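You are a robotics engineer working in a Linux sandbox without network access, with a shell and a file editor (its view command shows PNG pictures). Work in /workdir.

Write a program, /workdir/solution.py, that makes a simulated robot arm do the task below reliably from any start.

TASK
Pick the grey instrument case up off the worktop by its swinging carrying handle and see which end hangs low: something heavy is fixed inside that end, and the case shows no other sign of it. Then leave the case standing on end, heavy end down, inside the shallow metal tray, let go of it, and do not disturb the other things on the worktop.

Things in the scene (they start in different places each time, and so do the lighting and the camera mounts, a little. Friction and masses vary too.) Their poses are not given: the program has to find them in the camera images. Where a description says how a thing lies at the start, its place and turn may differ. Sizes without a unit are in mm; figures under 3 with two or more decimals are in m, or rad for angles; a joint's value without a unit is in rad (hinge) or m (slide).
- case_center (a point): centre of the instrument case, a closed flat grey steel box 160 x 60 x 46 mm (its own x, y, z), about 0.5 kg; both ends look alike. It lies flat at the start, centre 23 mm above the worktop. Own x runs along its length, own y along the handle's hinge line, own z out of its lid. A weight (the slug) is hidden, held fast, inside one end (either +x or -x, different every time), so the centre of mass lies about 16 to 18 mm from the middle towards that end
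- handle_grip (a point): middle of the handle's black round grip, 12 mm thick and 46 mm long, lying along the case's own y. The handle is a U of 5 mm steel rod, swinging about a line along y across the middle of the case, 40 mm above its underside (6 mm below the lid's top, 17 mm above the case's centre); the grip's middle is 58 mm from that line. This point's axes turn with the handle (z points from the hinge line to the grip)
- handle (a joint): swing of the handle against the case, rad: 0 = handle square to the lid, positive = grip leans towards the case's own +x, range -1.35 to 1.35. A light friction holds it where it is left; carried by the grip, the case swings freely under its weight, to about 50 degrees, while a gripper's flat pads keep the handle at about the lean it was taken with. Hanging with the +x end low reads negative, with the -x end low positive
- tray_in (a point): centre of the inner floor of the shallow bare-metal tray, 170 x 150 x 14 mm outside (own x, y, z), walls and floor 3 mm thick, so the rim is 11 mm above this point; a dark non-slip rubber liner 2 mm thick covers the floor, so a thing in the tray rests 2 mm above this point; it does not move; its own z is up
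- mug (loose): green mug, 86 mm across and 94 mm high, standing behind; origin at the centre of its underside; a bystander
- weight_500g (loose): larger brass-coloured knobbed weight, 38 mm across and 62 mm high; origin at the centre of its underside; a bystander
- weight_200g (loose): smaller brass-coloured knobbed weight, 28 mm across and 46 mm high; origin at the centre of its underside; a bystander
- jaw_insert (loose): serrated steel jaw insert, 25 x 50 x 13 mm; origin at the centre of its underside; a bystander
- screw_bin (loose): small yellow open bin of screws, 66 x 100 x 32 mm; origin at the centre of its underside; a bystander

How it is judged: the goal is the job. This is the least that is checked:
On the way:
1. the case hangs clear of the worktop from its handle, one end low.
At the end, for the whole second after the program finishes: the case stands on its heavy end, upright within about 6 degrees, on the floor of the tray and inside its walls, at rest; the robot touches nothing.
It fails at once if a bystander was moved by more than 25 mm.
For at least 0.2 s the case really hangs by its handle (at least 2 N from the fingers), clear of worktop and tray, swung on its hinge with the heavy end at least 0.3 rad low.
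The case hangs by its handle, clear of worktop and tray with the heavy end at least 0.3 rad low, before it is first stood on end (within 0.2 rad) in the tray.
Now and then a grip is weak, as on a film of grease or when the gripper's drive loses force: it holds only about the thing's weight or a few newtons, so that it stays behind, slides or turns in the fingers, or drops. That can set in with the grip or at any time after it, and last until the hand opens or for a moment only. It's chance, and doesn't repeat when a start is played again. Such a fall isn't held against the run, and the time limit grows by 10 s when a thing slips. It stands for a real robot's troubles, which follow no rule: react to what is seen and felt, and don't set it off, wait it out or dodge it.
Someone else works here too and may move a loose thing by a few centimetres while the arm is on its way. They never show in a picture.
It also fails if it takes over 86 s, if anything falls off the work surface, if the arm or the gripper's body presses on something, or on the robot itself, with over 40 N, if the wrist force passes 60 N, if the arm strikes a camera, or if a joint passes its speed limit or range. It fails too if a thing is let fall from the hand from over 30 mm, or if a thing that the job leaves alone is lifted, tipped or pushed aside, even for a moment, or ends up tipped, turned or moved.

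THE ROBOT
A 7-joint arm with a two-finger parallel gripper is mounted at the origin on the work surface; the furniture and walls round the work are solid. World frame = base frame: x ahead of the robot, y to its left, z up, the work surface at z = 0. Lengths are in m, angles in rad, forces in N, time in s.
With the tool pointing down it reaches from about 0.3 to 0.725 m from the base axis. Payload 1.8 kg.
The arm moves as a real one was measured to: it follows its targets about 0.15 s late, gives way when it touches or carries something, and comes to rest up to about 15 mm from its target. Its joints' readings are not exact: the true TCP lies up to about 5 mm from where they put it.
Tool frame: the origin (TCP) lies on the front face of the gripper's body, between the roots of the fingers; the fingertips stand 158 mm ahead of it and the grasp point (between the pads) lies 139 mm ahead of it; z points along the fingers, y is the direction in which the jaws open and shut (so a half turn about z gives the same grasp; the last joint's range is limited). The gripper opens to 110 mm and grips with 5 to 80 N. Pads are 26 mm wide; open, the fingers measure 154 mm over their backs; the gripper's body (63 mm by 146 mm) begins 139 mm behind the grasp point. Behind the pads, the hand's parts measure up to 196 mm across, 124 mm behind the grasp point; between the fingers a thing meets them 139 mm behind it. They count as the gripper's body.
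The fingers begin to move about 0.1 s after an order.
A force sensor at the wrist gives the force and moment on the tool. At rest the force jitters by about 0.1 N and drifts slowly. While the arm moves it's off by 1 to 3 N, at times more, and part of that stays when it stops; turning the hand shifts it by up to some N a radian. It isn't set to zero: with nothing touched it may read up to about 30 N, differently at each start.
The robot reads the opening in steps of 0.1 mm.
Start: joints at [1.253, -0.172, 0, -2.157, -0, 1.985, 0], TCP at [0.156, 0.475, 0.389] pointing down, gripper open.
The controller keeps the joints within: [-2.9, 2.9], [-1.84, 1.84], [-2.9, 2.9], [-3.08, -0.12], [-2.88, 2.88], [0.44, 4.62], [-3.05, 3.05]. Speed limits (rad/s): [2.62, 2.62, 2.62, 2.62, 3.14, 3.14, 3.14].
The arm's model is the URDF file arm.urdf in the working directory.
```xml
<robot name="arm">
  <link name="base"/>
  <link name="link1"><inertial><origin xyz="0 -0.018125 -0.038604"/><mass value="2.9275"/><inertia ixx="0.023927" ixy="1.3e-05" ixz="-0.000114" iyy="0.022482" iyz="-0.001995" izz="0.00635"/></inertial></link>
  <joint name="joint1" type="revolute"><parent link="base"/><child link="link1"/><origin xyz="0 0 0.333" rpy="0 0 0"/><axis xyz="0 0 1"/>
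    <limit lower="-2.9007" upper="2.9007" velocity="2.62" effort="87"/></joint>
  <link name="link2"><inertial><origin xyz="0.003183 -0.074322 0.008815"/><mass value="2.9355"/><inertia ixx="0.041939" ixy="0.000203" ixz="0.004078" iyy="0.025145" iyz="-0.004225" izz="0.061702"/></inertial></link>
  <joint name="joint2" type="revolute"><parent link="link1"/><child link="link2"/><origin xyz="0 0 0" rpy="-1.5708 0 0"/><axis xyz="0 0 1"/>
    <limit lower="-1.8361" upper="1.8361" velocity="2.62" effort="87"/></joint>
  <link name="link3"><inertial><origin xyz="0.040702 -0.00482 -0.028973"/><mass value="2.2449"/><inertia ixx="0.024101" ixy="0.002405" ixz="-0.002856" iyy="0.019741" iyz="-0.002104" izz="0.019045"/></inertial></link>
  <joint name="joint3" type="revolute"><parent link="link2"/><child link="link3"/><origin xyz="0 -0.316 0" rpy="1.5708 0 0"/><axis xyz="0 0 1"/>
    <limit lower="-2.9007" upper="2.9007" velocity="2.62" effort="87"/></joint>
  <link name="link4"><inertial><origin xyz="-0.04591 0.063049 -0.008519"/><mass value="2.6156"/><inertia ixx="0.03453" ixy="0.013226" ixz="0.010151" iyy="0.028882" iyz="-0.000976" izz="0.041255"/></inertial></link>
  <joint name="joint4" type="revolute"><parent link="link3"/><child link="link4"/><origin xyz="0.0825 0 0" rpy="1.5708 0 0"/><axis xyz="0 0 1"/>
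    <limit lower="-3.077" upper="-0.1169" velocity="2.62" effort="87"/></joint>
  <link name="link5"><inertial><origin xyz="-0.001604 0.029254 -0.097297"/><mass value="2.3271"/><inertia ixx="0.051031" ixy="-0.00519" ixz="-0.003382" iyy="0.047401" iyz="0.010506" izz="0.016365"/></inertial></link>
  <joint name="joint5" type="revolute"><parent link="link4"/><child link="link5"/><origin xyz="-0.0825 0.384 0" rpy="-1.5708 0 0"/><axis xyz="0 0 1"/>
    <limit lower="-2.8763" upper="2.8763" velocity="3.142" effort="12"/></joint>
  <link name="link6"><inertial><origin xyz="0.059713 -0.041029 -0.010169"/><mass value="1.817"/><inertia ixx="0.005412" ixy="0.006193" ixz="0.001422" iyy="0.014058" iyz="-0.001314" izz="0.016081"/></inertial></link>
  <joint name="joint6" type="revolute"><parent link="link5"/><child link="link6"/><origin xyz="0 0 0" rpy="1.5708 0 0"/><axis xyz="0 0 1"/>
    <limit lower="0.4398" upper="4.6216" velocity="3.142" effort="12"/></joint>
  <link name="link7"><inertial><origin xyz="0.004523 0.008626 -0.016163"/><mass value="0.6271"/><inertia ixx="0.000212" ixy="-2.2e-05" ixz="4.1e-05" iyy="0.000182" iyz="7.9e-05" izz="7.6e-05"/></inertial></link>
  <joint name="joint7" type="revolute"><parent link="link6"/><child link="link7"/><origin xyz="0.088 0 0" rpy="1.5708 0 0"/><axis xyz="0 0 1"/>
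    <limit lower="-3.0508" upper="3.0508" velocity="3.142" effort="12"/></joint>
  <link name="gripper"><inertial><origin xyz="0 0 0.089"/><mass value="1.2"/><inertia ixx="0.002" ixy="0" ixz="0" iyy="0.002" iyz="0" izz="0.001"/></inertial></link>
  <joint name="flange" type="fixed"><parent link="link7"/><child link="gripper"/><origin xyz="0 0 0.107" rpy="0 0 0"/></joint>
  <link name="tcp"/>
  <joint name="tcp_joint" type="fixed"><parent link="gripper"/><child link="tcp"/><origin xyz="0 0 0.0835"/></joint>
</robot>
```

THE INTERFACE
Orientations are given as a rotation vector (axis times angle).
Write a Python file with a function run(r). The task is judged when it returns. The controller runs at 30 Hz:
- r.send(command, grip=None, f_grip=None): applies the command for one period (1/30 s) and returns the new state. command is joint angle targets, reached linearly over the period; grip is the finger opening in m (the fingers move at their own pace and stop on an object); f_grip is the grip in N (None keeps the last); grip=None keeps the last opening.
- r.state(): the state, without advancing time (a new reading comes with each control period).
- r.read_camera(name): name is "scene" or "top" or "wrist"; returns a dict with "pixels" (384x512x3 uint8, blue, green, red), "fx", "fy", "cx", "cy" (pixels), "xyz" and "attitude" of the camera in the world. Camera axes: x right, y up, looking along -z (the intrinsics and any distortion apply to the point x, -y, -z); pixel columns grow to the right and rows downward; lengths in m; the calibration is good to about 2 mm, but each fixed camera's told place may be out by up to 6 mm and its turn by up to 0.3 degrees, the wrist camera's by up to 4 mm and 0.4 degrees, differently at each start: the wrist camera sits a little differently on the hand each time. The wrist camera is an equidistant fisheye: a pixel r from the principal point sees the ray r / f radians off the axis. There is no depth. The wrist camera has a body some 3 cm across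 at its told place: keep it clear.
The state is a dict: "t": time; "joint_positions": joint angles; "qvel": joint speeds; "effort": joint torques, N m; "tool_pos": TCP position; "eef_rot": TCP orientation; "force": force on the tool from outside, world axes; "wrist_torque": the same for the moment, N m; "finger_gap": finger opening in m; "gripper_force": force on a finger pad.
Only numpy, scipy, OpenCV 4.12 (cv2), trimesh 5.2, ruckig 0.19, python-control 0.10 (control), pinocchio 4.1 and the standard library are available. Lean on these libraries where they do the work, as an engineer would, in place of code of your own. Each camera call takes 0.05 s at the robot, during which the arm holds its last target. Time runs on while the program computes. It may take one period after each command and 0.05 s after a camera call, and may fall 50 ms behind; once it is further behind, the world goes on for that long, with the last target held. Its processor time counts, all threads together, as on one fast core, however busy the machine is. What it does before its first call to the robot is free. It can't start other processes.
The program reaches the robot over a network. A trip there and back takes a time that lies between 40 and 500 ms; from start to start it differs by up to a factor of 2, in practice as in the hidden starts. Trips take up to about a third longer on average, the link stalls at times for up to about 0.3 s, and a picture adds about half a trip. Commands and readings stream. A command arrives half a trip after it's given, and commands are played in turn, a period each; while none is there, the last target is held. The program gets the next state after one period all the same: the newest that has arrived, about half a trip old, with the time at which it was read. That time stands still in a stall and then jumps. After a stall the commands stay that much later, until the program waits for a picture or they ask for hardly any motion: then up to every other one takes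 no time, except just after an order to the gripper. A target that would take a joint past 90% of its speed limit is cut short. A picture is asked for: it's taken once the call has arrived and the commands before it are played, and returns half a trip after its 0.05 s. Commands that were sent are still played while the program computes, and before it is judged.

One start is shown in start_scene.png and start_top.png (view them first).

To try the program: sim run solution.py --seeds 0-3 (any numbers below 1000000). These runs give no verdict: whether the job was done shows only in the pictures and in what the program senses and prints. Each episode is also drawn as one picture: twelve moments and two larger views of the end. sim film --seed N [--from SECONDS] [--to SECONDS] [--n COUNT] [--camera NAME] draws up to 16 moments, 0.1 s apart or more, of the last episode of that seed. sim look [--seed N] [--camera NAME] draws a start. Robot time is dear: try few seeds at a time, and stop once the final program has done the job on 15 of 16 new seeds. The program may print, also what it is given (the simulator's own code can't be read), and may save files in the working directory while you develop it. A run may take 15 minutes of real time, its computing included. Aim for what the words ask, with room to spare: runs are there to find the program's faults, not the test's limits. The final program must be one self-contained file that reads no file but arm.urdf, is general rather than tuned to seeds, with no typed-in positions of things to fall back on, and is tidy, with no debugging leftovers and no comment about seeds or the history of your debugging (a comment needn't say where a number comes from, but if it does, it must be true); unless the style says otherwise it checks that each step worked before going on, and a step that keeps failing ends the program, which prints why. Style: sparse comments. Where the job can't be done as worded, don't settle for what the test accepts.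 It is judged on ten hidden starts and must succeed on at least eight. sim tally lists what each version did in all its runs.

View /workdir/start_scene.png

View /workdir/start_top.png

```bash
cd /workdir; ls -la; sim --help; sim run --help; sim look --help; sim film --help; nproc
```

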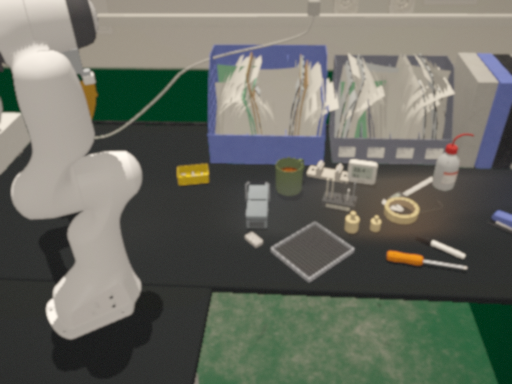

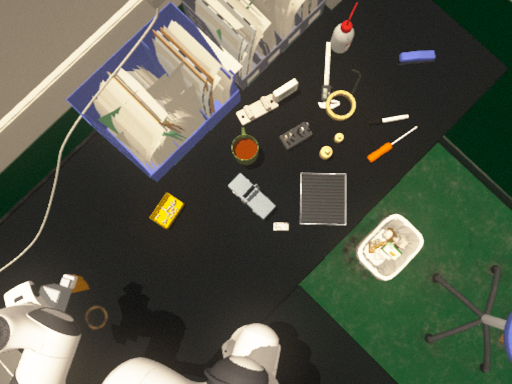

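```text
total 596
drwxr-xr-x  3 agent agent   4096 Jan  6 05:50 .
drwxr-xr-x 23 root  root    4096 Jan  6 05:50 ..
-rw-r--r--  1 agent agent   3548 Jan  1  1970 arm.urdf
drwxr-xr-x  2 agent agent   4096 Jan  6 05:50 pics
-rw-r--r--  1 agent agent 249948 Jan  1  1970 start_scene.png
-rw-r--r--  1 agent agent 335884 Jan  1  1970 start_top.png
usage: sim [-h] {run,look,film,tally} ...

positional arguments:
  {run,look,film,tally}

options:
  -h, --help            show this help message and exit
usage: sim run [-h] [--seeds SEEDS] [--film] program

positional arguments:
  program

options:
  -h, --help     show this help message and exit
  --seeds SEEDS
  --film
usage: sim look [-h] [--seed SEED] [--camera CAMERA]

options:
  -h, --help       show this help message and exit
  --seed SEED
  --camera CAMERA
usage: sim film [-h] [--seed SEED] [--from START] [--to STOP] [--n N]
                [--camera CAMERA]

options:
  -h, --help       show this help message and exit
  --seed SEED
  --from START
  --to STOP
  --n N
  --camera CAMERA
4
```

```bash
cd /workdir; ls pics; for s in 0 1 2 3 4 5; do sim look --seed $s --camera top; done; sim look --seed 0 --camera wrist; sim look --seed 0; ls pics; cat arm.urdf | head -5; which python python3; python3 -c "import cv2, pinocchio, ruckig, scipy; print('ok')"; python3 -c "import mujoco"; python3 -c "import matplotlib"
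```

```text
picture: /workdir/pics/look_1.png
picture: /workdir/pics/look_2.png
picture: /workdir/pics/look_3.png
picture: /workdir/pics/look_4.png
picture: /workdir/pics/look_5.png
picture: /workdir/pics/look_6.png
picture: /workdir/pics/look_7.png
picture: /workdir/pics/look_8.png
look_1.png
look_2.png
look_3.png
look_4.png
look_5.png
look_6.png
look_7.png
look_8.png
<robot name="arm">
  <link name="base"/>
  <link name="link1"><inertial><origin xyz="0 -0.018125 -0.038604"/><mass value="2.9275"/><inertia ixx="0.023927" ixy="1.3e-05" ixz="-0.000114" iyy="0.022482" iyz="-0.001995" izz="0.00635"/></inertial></link>
  <joint name="joint1" type="revolute"><parent link="base"/><child link="link1"/><origin xyz="0 0 0.333" rpy="0 0 0"/><axis xyz="0 0 1"/>
    <limit lower="-2.9007" upper="2.9007" velocity="2.62" effort="87"/></joint>
/bin/python
/bin/python3
ok
```

```bash
cd /workdir; python3 -c "
import cv2,numpy as np
im=[cv2.imread(f'pics/look_{i}.png') for i in range(1,9)]
print([i.shape for i in im])
cv2.imwrite('/tmp/m.png',np.vstack([np.hstack(im[0:3]),np.hstack(im[3:6])]))
"; python3 -c "import mujoco; print(mujoco.__version__)"; python3 -m pip list 2>/dev/null
```

View /tmp/m.png

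View /workdir/pics/look_7.png

```text
[(384, 512, 3), (384, 512, 3), (384, 512, 3), (384, 512, 3), (384, 512, 3), (384, 512, 3), (384, 512, 3), (384, 512, 3)]
3.10.0
```

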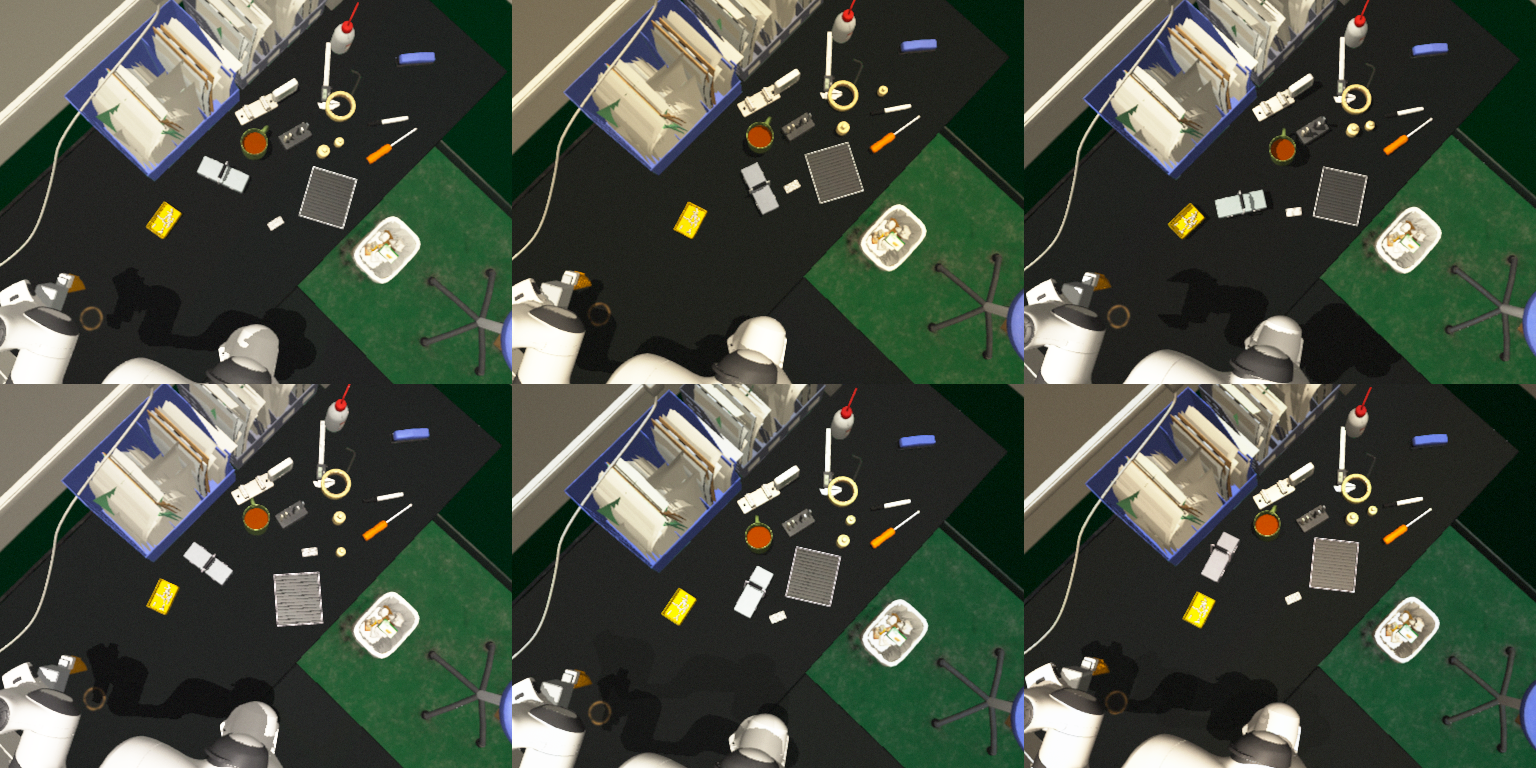

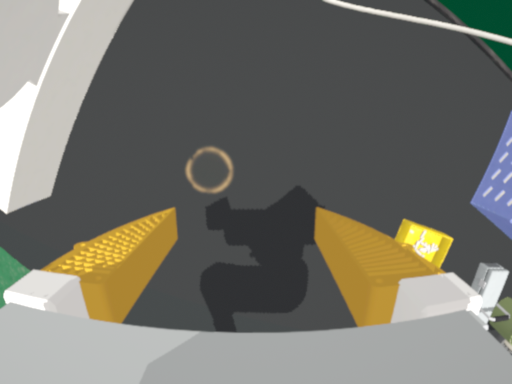

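```bash
cd /workdir; mkdir -p data; cat > probe0.py <<'E'
import pickle, numpy as np, time
from scipy.spatial.transform import Rotation as R
def run(r):
    s=r.state(); print(s)
    d={'s':s}
    for n in ('top','scene','wrist'):
        c=r.read_camera(n); d[n]=c
        print(n,{k:v for k,v in c.items() if k!='pixels'}, r.state()['t'])
    Rt=R.from_rotvec(s['eef_rot']).as_matrix()
    print(Rt, Rt.T@(np.array(c['xyz'])-s['tool_pos']), Rt.T@R.from_rotvec(c['attitude']).as_matrix())
    pickle.dump(d,open('data/start_%d.pkl'%(int(d['top']['pixels'].sum())%100000),'wb'))
E
sim run probe0.py --seeds 5; ls data pics
for s in $(seq 6 29); do sim look --seed $s --camera top >/dev/null; done; for s in $(seq 0 11); do sim look --seed $s --camera scene >/dev/null; done; ls pics
```

```text
seed 5: ran (1.94 s)
  peaks (forces smoothed over 0.04 s; joint_speed as a share of its limit): {'wrist_N': 0.06, 'joint_speed': 0.0}
  printed:
    {'t': 0.0, 'joint_positions': array([ 1.25300319e+00, -1.69123629e-01,  4.12789523e-06, -2.15624393e+00,
            3.30497962e-06,  1.98543390e+00, -9.94280636e-06]), 'qvel': array([-0.00089188, -0.00086522,  0.00081951,  0.00062297,  0.0010527 ,
           -0.00223289, -0.00097   ]), 'effort': array([-1.29753729e-03, -2.73848695e+01, -1.67969253e-01,  2.54361952e+01,
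            7.35320657e-01,  2.71605917e+00, -7.80979739e-02]), 'tool_pos': array([0.15635037, 0.47532102, 0.38789261]), 'eef_rot': array([ 2.54414106e+00,  1.84139793e+00, -2.14738402e-03]), 'force': array([  2.02114706, -10.81451012,  -2.14680423]), 'wrist_torque': array([-0.63424455, -0.20573879,  0.44887956]), 'gripper_force': 0.0, 'finger_gap': 0.110544}
    top {'fx': 477.69244318276344, 'fy': 477.69244318276344, 'cx': 253.98987647436616, 'cy': 187.81276748074683, 'xyz': array([ 0.29004826, -0.02488428,  1.58722422]), 'attitude': array([ 0.10546428, -0.10911306, -1.58780221])} 0.1667
    scene {'fx': 470.5341508464209, 'fy': 470.5341508464209, 'cx': 260.87324891779474, 'cy': 187.26325981778112, 'xyz': array([-0.20893109, -0.83753902,  0.88862325]), 'attitude': array([ 0.90730752, -0.33608169, -0.68023293])} 0.375
    wrist {'fx': 297.3186396354542, 'fy': 297.3186396354542, 'cx': 257.83980362435784, 'cy': 192.06730900641625, 'xyz': array([0.18935407, 0.54032892, 0.45213696]), 'attitude': array([-0.21575079,  0.03409688, -0.31671135])} 0.5917
    [[ 3.12458479e-01  9.49931271e-01 -5.29158972e-04]
     [ 9.49929921e-01 -3.12458927e-01 -1.60123451e-03]
     [-1.68640318e-03 -2.34464015e-06 -9.99998578e-01]] [ 0.07195689  0.01103879 -0.06436582] [[-1.37713798e-04  9.76799934e-01  2.14153846e-01]
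     [ 9.99999872e-01  2.38639905e-04 -4.45425872e-04]
     [-4.86197616e-04  2.14153757e-01 -9.76799842e-01]]
1 run
data:
start_96807.pkl

pics:
look_1.png
look_2.png
look_3.png
look_4.png
look_5.png
look_6.png
look_7.png
look_8.png
look_1.png
look_10.png
look_11.png
look_12.png
look_13.png
look_14.png
look_15.png
look_16.png
look_17.png
look_18.png
look_19.png
look_2.png
look_20.png
look_21.png
look_22.png
look_23.png
look_24.png
look_25.png
look_26.png
look_27.png
look_28.png
look_29.png
look_3.png
look_30.png
look_31.png
look_32.png
look_33.png
look_34.png
look_35.png
look_36.png
look_37.png
look_38.png
look_39.png
look_4.png
look_40.png
look_41.png
look_42.png
look_43.png
look_44.png
look_5.png
look_6.png
look_7.png
look_8.png
look_9.png
```

```bash
cd /workdir; python3 -c "
import cv2,numpy as np,pickle
from scipy.spatial.transform import Rotation as R
im=[cv2.resize(cv2.imread(f'pics/look_{i}.png')[80:280,130:400],None,fx=1.25,fy=1.25,interpolation=cv2.INTER_CUBIC) for i in range(9,33)]
cv2.imwrite('/tmp/m.png',np.vstack([np.hstack(im[i:i+6]) for i in range(0,24,6)]))
im=[cv2.resize(cv2.imread(f'pics/look_{i}.png')[120:300,160:400],None,fx=2,fy=2,interpolation=cv2.INTER_CUBIC) for i in range(33,45)]
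cv2.imwrite('/tmp/m2.png',np.vstack([np.hstack(im[i:i+4]) for i in range(0,12,4)]))
d=pickle.load(open('data/start_96807.pkl','rb'))
out=[]
for n in ('top','scene'):
  c=d[n];X,Y=np.meshgrid(np.arange(0,1,.00125),np.arange(.5,-.5,-.00125));P=np.stack([X,Y,0*X],-1)
  p=(P-c['xyz'])@R.from_rotvec(c['attitude']).as_matrix()
  u=c['cx']+c['fx']*p[...,0]/-p[...,2];v=c['cy']+c['fy']*p[...,1]/p[...,2]
  o=cv2.remap(c['pixels'],u.astype('f4'),v.astype('f4'),cv2.INTER_CUBIC);o[::80]=(0,0,120);o[:,::80]=(0,0,120);out.append(o)
cv2.imwrite('/tmp/m3.png',np.hstack(out))
"
```

View /tmp/m.png

View /tmp/m2.png

View /tmp/m3.png

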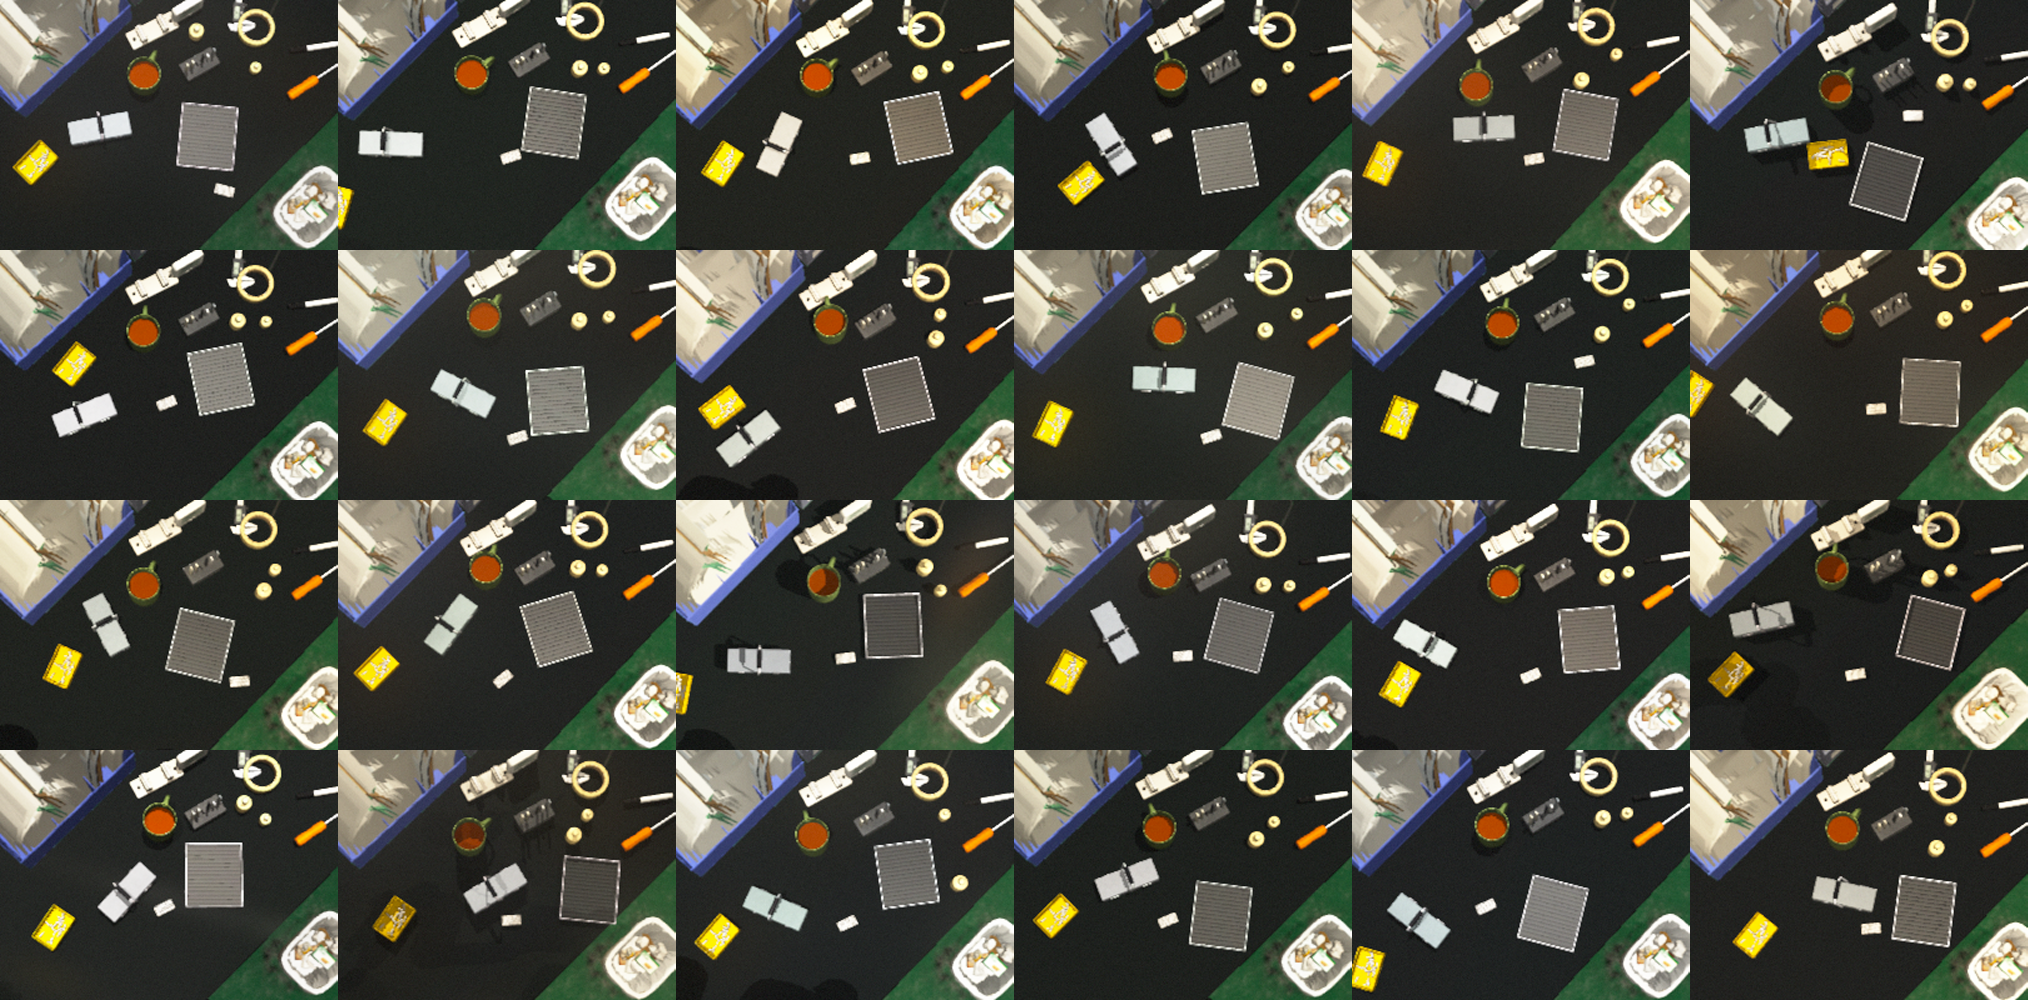

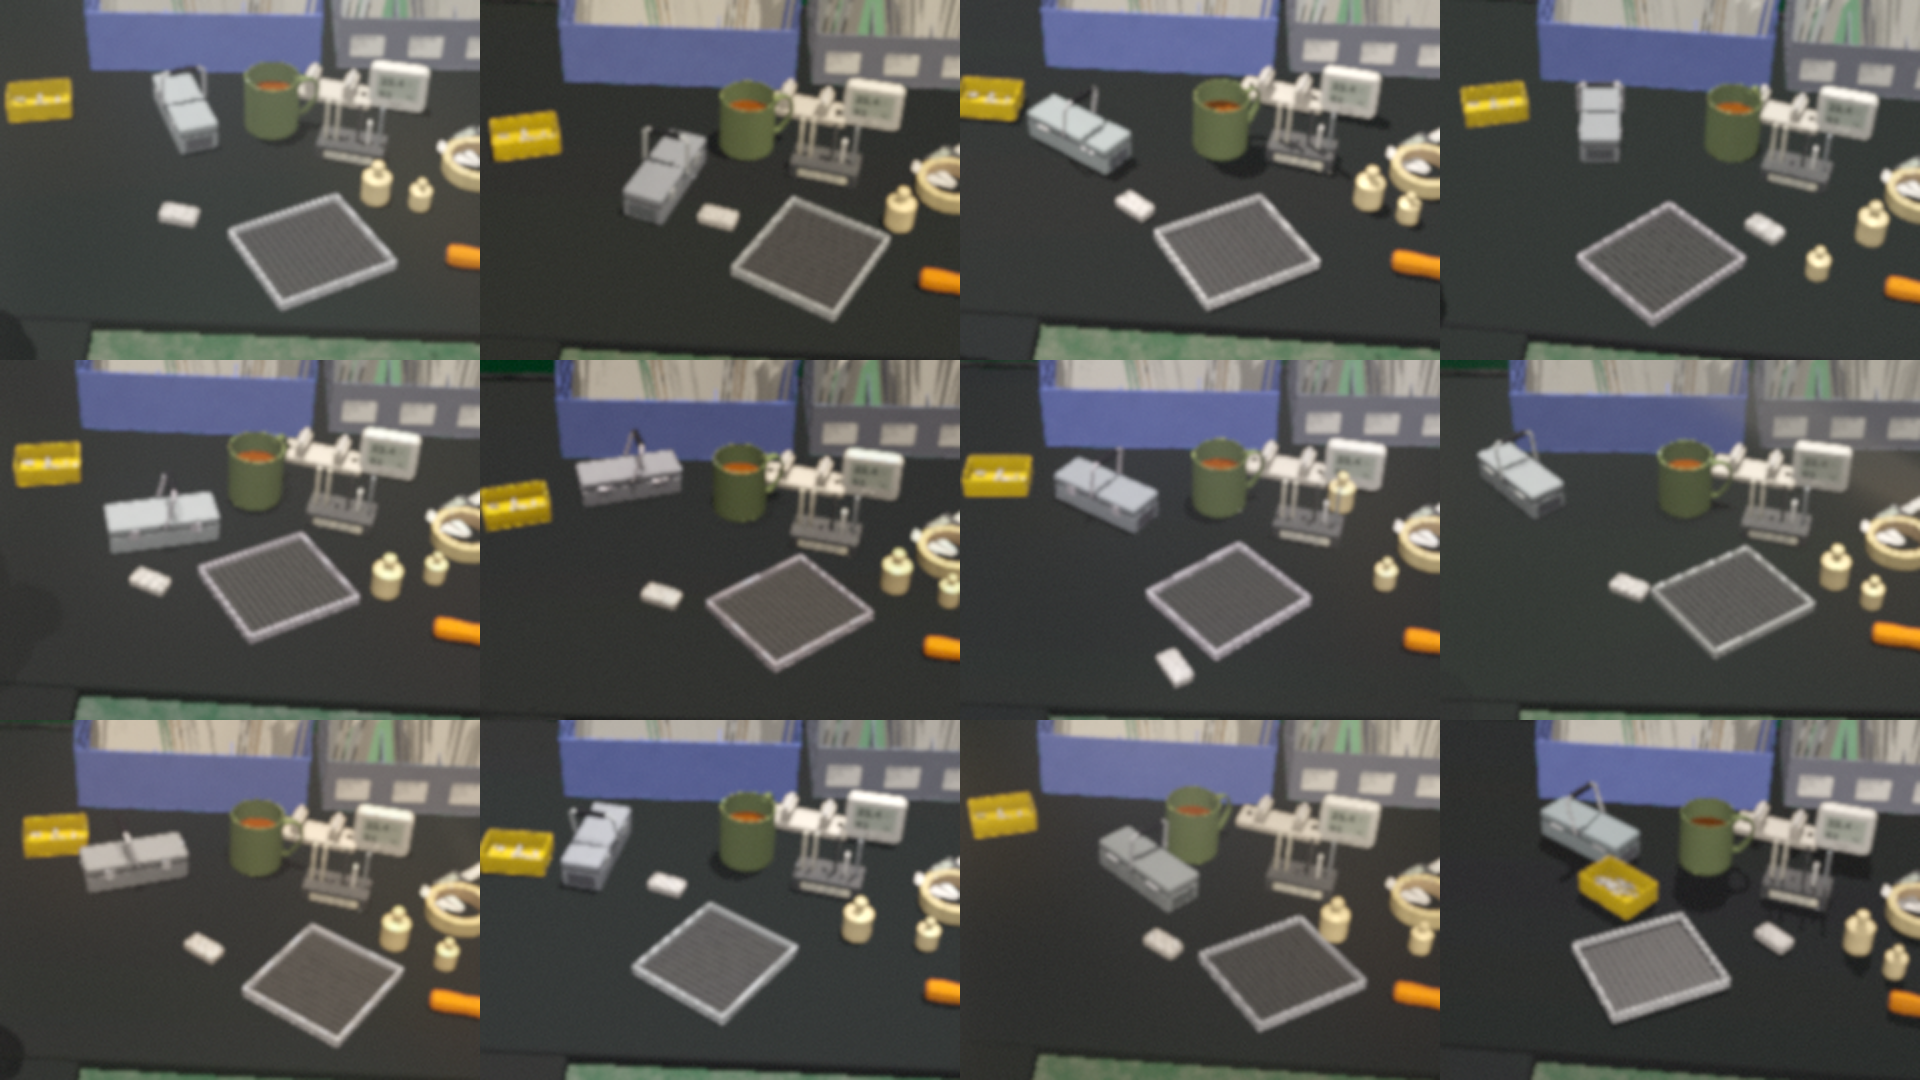

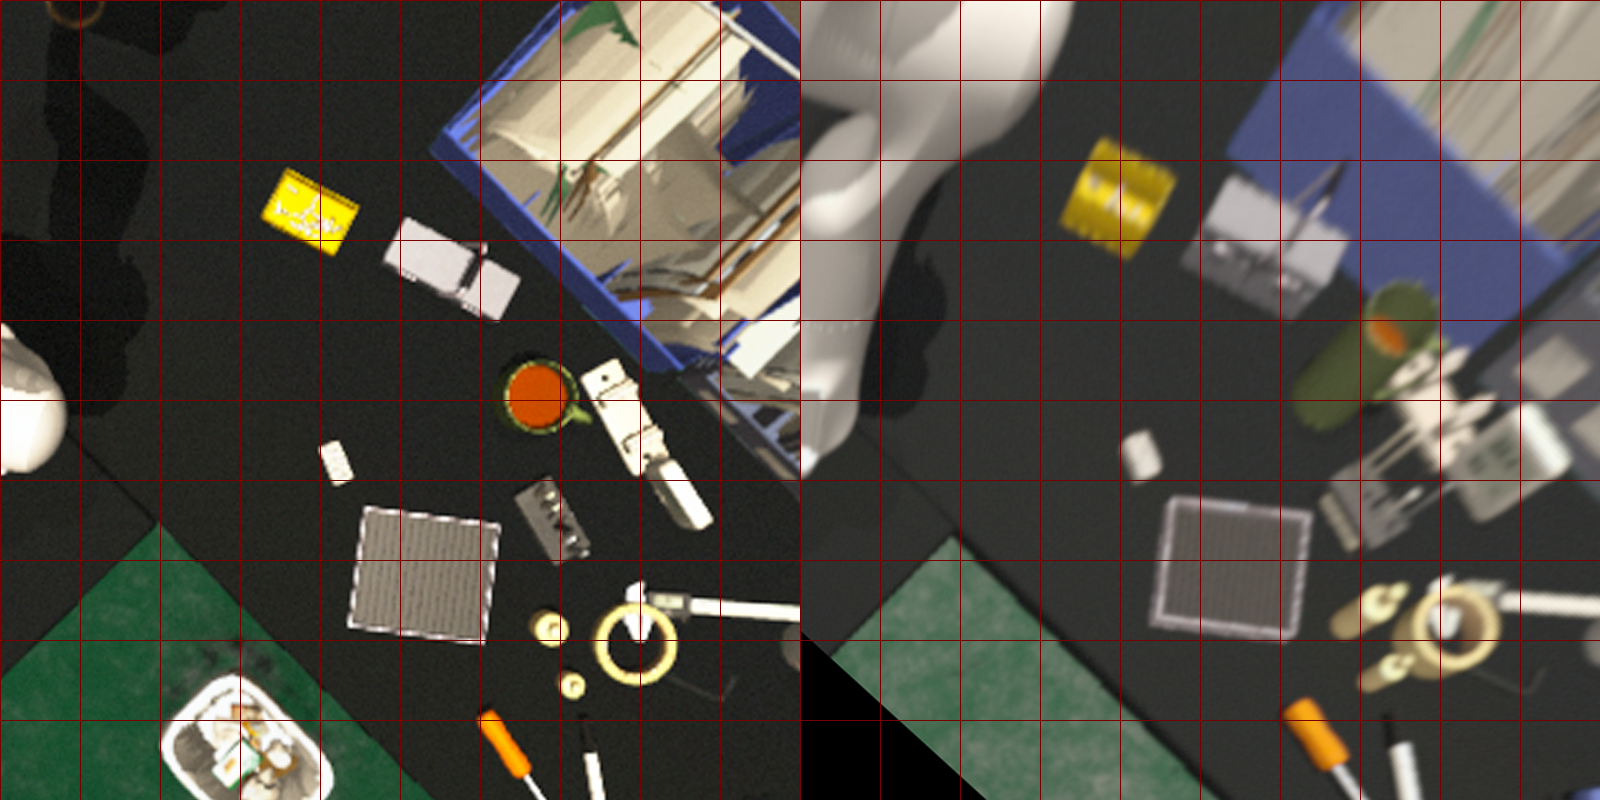

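```bash
cd /workdir; mkdir -p src; cat > src/a_head.py <<'E'
"""Lift the case by its handle, see which end hangs low, and stand it on that end in the tray."""
import cv2
import numpy as np
import pinocchio as pin
from scipy.ndimage import map_coordinates
from scipy.optimize import least_squares
from scipy.spatial.transform import Rotation

cv2.setNumThreads(1)

DT = 1 / 30
UP = np.array([0.0, 0.0, 1.0])
HALF = np.array([0.080, 0.030, 0.023])
HINGE = np.array([0.0, 0.0, 0.017])
HANDLE = 0.058
TRAY = (0.170, 0.150)
TRAY_RIM = 0.014
TRAY_FLOOR = 0.005
GRASP = 0.139


class Failure(Exception):
    pass


def rot(axis, angle):
    return pin.utils.rotate(axis, float(angle))


def wrap(a, period=2 * np.pi):
    return (a + period / 2) % period - period / 2


def heading(yaw):
    return np.array([np.cos(yaw), np.sin(yaw), 0.0])


E
cat > src/b_coarse.py <<'E'
# ---------------------------------------------------------------- pictures

CELL = 0.003
GRID = np.stack(np.meshgrid(np.arange(0.12, 0.84, CELL), np.arange(-0.51, 0.51, CELL)), -1)


class View:
    def __init__(self, shot, fisheye=False):
        self.image = shot["pixels"].astype(np.float32)
        self.f = np.array([shot["fx"], shot["fy"]])
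        self.c = np.array([shot["cx"], shot["cy"]])
        self.p = np.array(shot["xyz"], float)
        self.R = Rotation.from_rotvec(shot["attitude"]).as_matrix() * [1, -1, -1]
        self.fisheye = fisheye

    def project(self, points):
        p = (points - self.p) @ self.R
        if not self.fisheye:
            return self.c + self.f * p[..., :2] / p[..., 2:]
        r = np.linalg.norm(p[..., :2], axis=-1, keepdims=True) + 1e-12
        return self.c + self.f * p[..., :2] / r * np.arctan2(r, p[..., 2:])

    def sample(self, uv):
        return cv2.remap(self.image, uv.astype(np.float32), None, cv2.INTER_LINEAR)

    def plan(self, z):
        """The picture laid out on GRID at height z."""
        return self.sample(self.project(np.dstack([GRID, np.full(GRID.shape[:2], z)])))


def greyness(bgr):
    """Log brightness, with coloured things counted as dark."""
    b, g, r = bgr[..., 0], bgr[..., 1], bgr[..., 2]
    low, high = np.minimum(np.minimum(b, g), r), np.maximum(np.maximum(b, g), r)
    return np.log(np.maximum(low - 2 * np.maximum(0.8 * high - low, 0), 25) + 10)


def box_distance(size, yaw, reach):
    """Signed distance to a centred rectangle, on a patch of GRID cells."""
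    n = int(reach / CELL)
    x, y = np.meshgrid(*[np.arange(-n, n + 1) * CELL] * 2)
    c, s = np.cos(yaw), np.sin(yaw)
    return np.maximum(abs(c * x + s * y) - size[0] / 2, abs(c * y - s * x) - size[1] / 2)


def mean_over(image, mask):
    return cv2.filter2D(image, -1, (mask / mask.sum()).astype(np.float32), borderType=cv2.BORDER_REPLICATE)


def best_placing(score_at, step):
    radius = np.linalg.norm(GRID, axis=-1)
    in_reach = (radius > 0.25) & (radius < 0.74)
    best = (-np.inf, None, None)
    for yaw in np.arange(0, np.pi, step):
        score = np.where(in_reach, score_at(yaw), -np.inf)
        cell = np.unravel_index(score.argmax(), score.shape)
        if score[cell] > best[0]:
            best = (float(score[cell]), GRID[cell].copy(), yaw)
    return best


def find_tray(top):
    grey = greyness(top.plan(TRAY_RIM))
    ridge = np.minimum(cv2.morphologyEx(grey, cv2.MORPH_TOPHAT, np.ones((5, 5))), 0.3) / 0.3

    def score_at(yaw):
        d = box_distance(TRAY, yaw, 0.125)
        return mean_over(ridge, abs(d + 0.0015) < 0.002)

    return best_placing(score_at, np.radians(3))


def find_lid(top, size=2 * HALF[:2], z=2 * HALF[2]):
    grey = greyness(top.plan(z))
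    lit = np.clip(grey - np.median(grey), 0, 1.0)

    def score_at(yaw):
        d = box_distance(size, yaw, 0.105)
        return mean_over(lit, d < -0.001) - mean_over(lit, (d > 0.002) & (d < 0.012))

    return best_placing(score_at, np.radians(5))


E
cat > /tmp/t1.py <<'E'
import pickle,time
exec(open('src/a_head.py').read()+open('src/b_coarse.py').read())
d=pickle.load(open('data/start_96807.pkl','rb'))
out=[]
for i in list(range(1,7))+list(range(9,33)):
    im=cv2.imread(f'pics/look_{i}.png'); v=View(dict(d['top'],pixels=im))
    t=time.process_time(); tr=find_tray(v); t1=time.process_time(); c=find_lid(v); print(i,np.round(tr[0],2),tr[1].round(3),round(tr[2],2),round(c[0],2),c[1].round(3),round(c[2],2),round(t1-t,2),round(time.process_time()-t1,2))
    for (s,p,y),sz,z in((tr,TRAY,.014),(c,2*HALF,.046)):
        P=np.array([[a*sz[0]/2,b*sz[1]/2,0] for a,b in((1,1),(1,-1),(-1,-1),(-1,1))])@rot('z',y).T+[*p,z]
        cv2.polylines(im,[v.project(P).round().astype('i4')],True,(0,0,255))
    out.append(im[80:280,130:400])
cv2.imwrite('/tmp/m.png',np.vstack([np.hstack(out[i:i+6]) for i in range(0,30,6)]))
E
python3 /tmp/t1.py
```

View /tmp/m.png

```text
1 1.0 [ 0.471 -0.273] 2.83 0.76 [0.549 0.072] 1.13 0.37 0.48
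2 0.98 [ 0.555 -0.258] 0.26 0.8 [ 0.501 -0.009] 0.44 0.34 0.49
3 0.96 [ 0.477 -0.234] 2.88 0.85 [0.453 0.093] 1.75 0.36 0.44
4 0.77 [ 0.414 -0.174] 0.05 0.82 [0.534 0.12 ] 0.87 0.32 0.4
5 0.99 [ 0.489 -0.186] 2.88 0.79 [0.438 0.012] 2.62 0.27 0.51
6 0.74 [ 0.528 -0.216] 2.98 0.79 [0.555 0.156] 2.62 0.35 0.47
9 0.81 [ 0.501 -0.168] 3.04 0.78 [0.522 0.114] 1.75 0.23 0.48
10 0.91 [ 0.537 -0.192] 2.98 0.72 [0.486 0.237] 1.48 0.25 0.36
11 0.96 [ 0.522 -0.261] 0.21 0.84 [0.48  0.105] 2.71 0.31 0.43
12 0.8 [ 0.444 -0.177] 0.16 0.82 [0.483 0.123] 0.52 0.26 0.39
13 0.93 [ 0.531 -0.24 ] 2.93 0.74 [0.522 0.03 ] 1.57 0.24 0.44
14 1.0 [ 0.381 -0.135] 2.83 0.75 [0.504 0.147] 1.75 0.3 0.37
15 0.72 [ 0.519 -0.204] 0.16 0.8 [0.426 0.156] 1.92 0.36 0.47
16 0.85 [ 0.462 -0.198] 0.05 0.74 [0.48  0.048] 1.05 0.29 0.39
17 0.96 [ 0.477 -0.21 ] 0.21 0.76 [0.366 0.186] 2.18 0.35 0.44
18 0.72 [ 0.459 -0.264] 2.83 0.76 [ 0.516 -0.015] 1.48 0.28 0.49
19 0.91 [ 0.417 -0.147] 3.04 0.83 [0.486 0.075] 1.13 0.36 0.39
20 0.92 [ 0.483 -0.255] 3.09 0.72 [0.45  0.189] 0.87 0.26 0.4
21 0.94 [ 0.477 -0.15 ] 2.88 0.82 [0.534 0.099] 0.44 0.37 0.6
22 0.91 [ 0.519 -0.198] 0.26 0.74 [0.534 0.078] 2.53 0.35 0.5
23 1.0 [ 0.528 -0.195] 0.0 0.81 [0.438 0.159] 1.57 0.36 0.56
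24 0.9 [ 0.501 -0.216] 2.83 0.78 [0.513 0.111] 0.52 0.4 0.56
25 0.9 [ 0.492 -0.246] 0.05 0.85 [0.483 0.183] 1.05 0.31 0.45
26 0.99 [ 0.51  -0.258] 2.88 0.78 [0.546 0.189] 1.75 0.34 0.49
27 0.79 [ 0.531 -0.186] 0.0 0.81 [0.486 0.042] 2.36 0.37 0.54
28 0.99 [ 0.489 -0.288] 3.04 0.83 [ 0.495 -0.036] 2.09 0.38 0.56
29 0.9 [ 0.534 -0.231] 0.1 0.86 [0.444 0.117] 1.13 0.32 0.52
30 0.92 [ 0.423 -0.165] 2.98 0.83 [0.519 0.081] 1.92 0.3 0.47
31 0.94 [ 0.429 -0.15 ] 2.88 0.8 [0.414 0.201] 0.87 0.3 0.46
32 0.99 [ 0.435 -0.237] 2.98 0.78 [ 0.477 -0.027] 1.31 0.33 0.49
```

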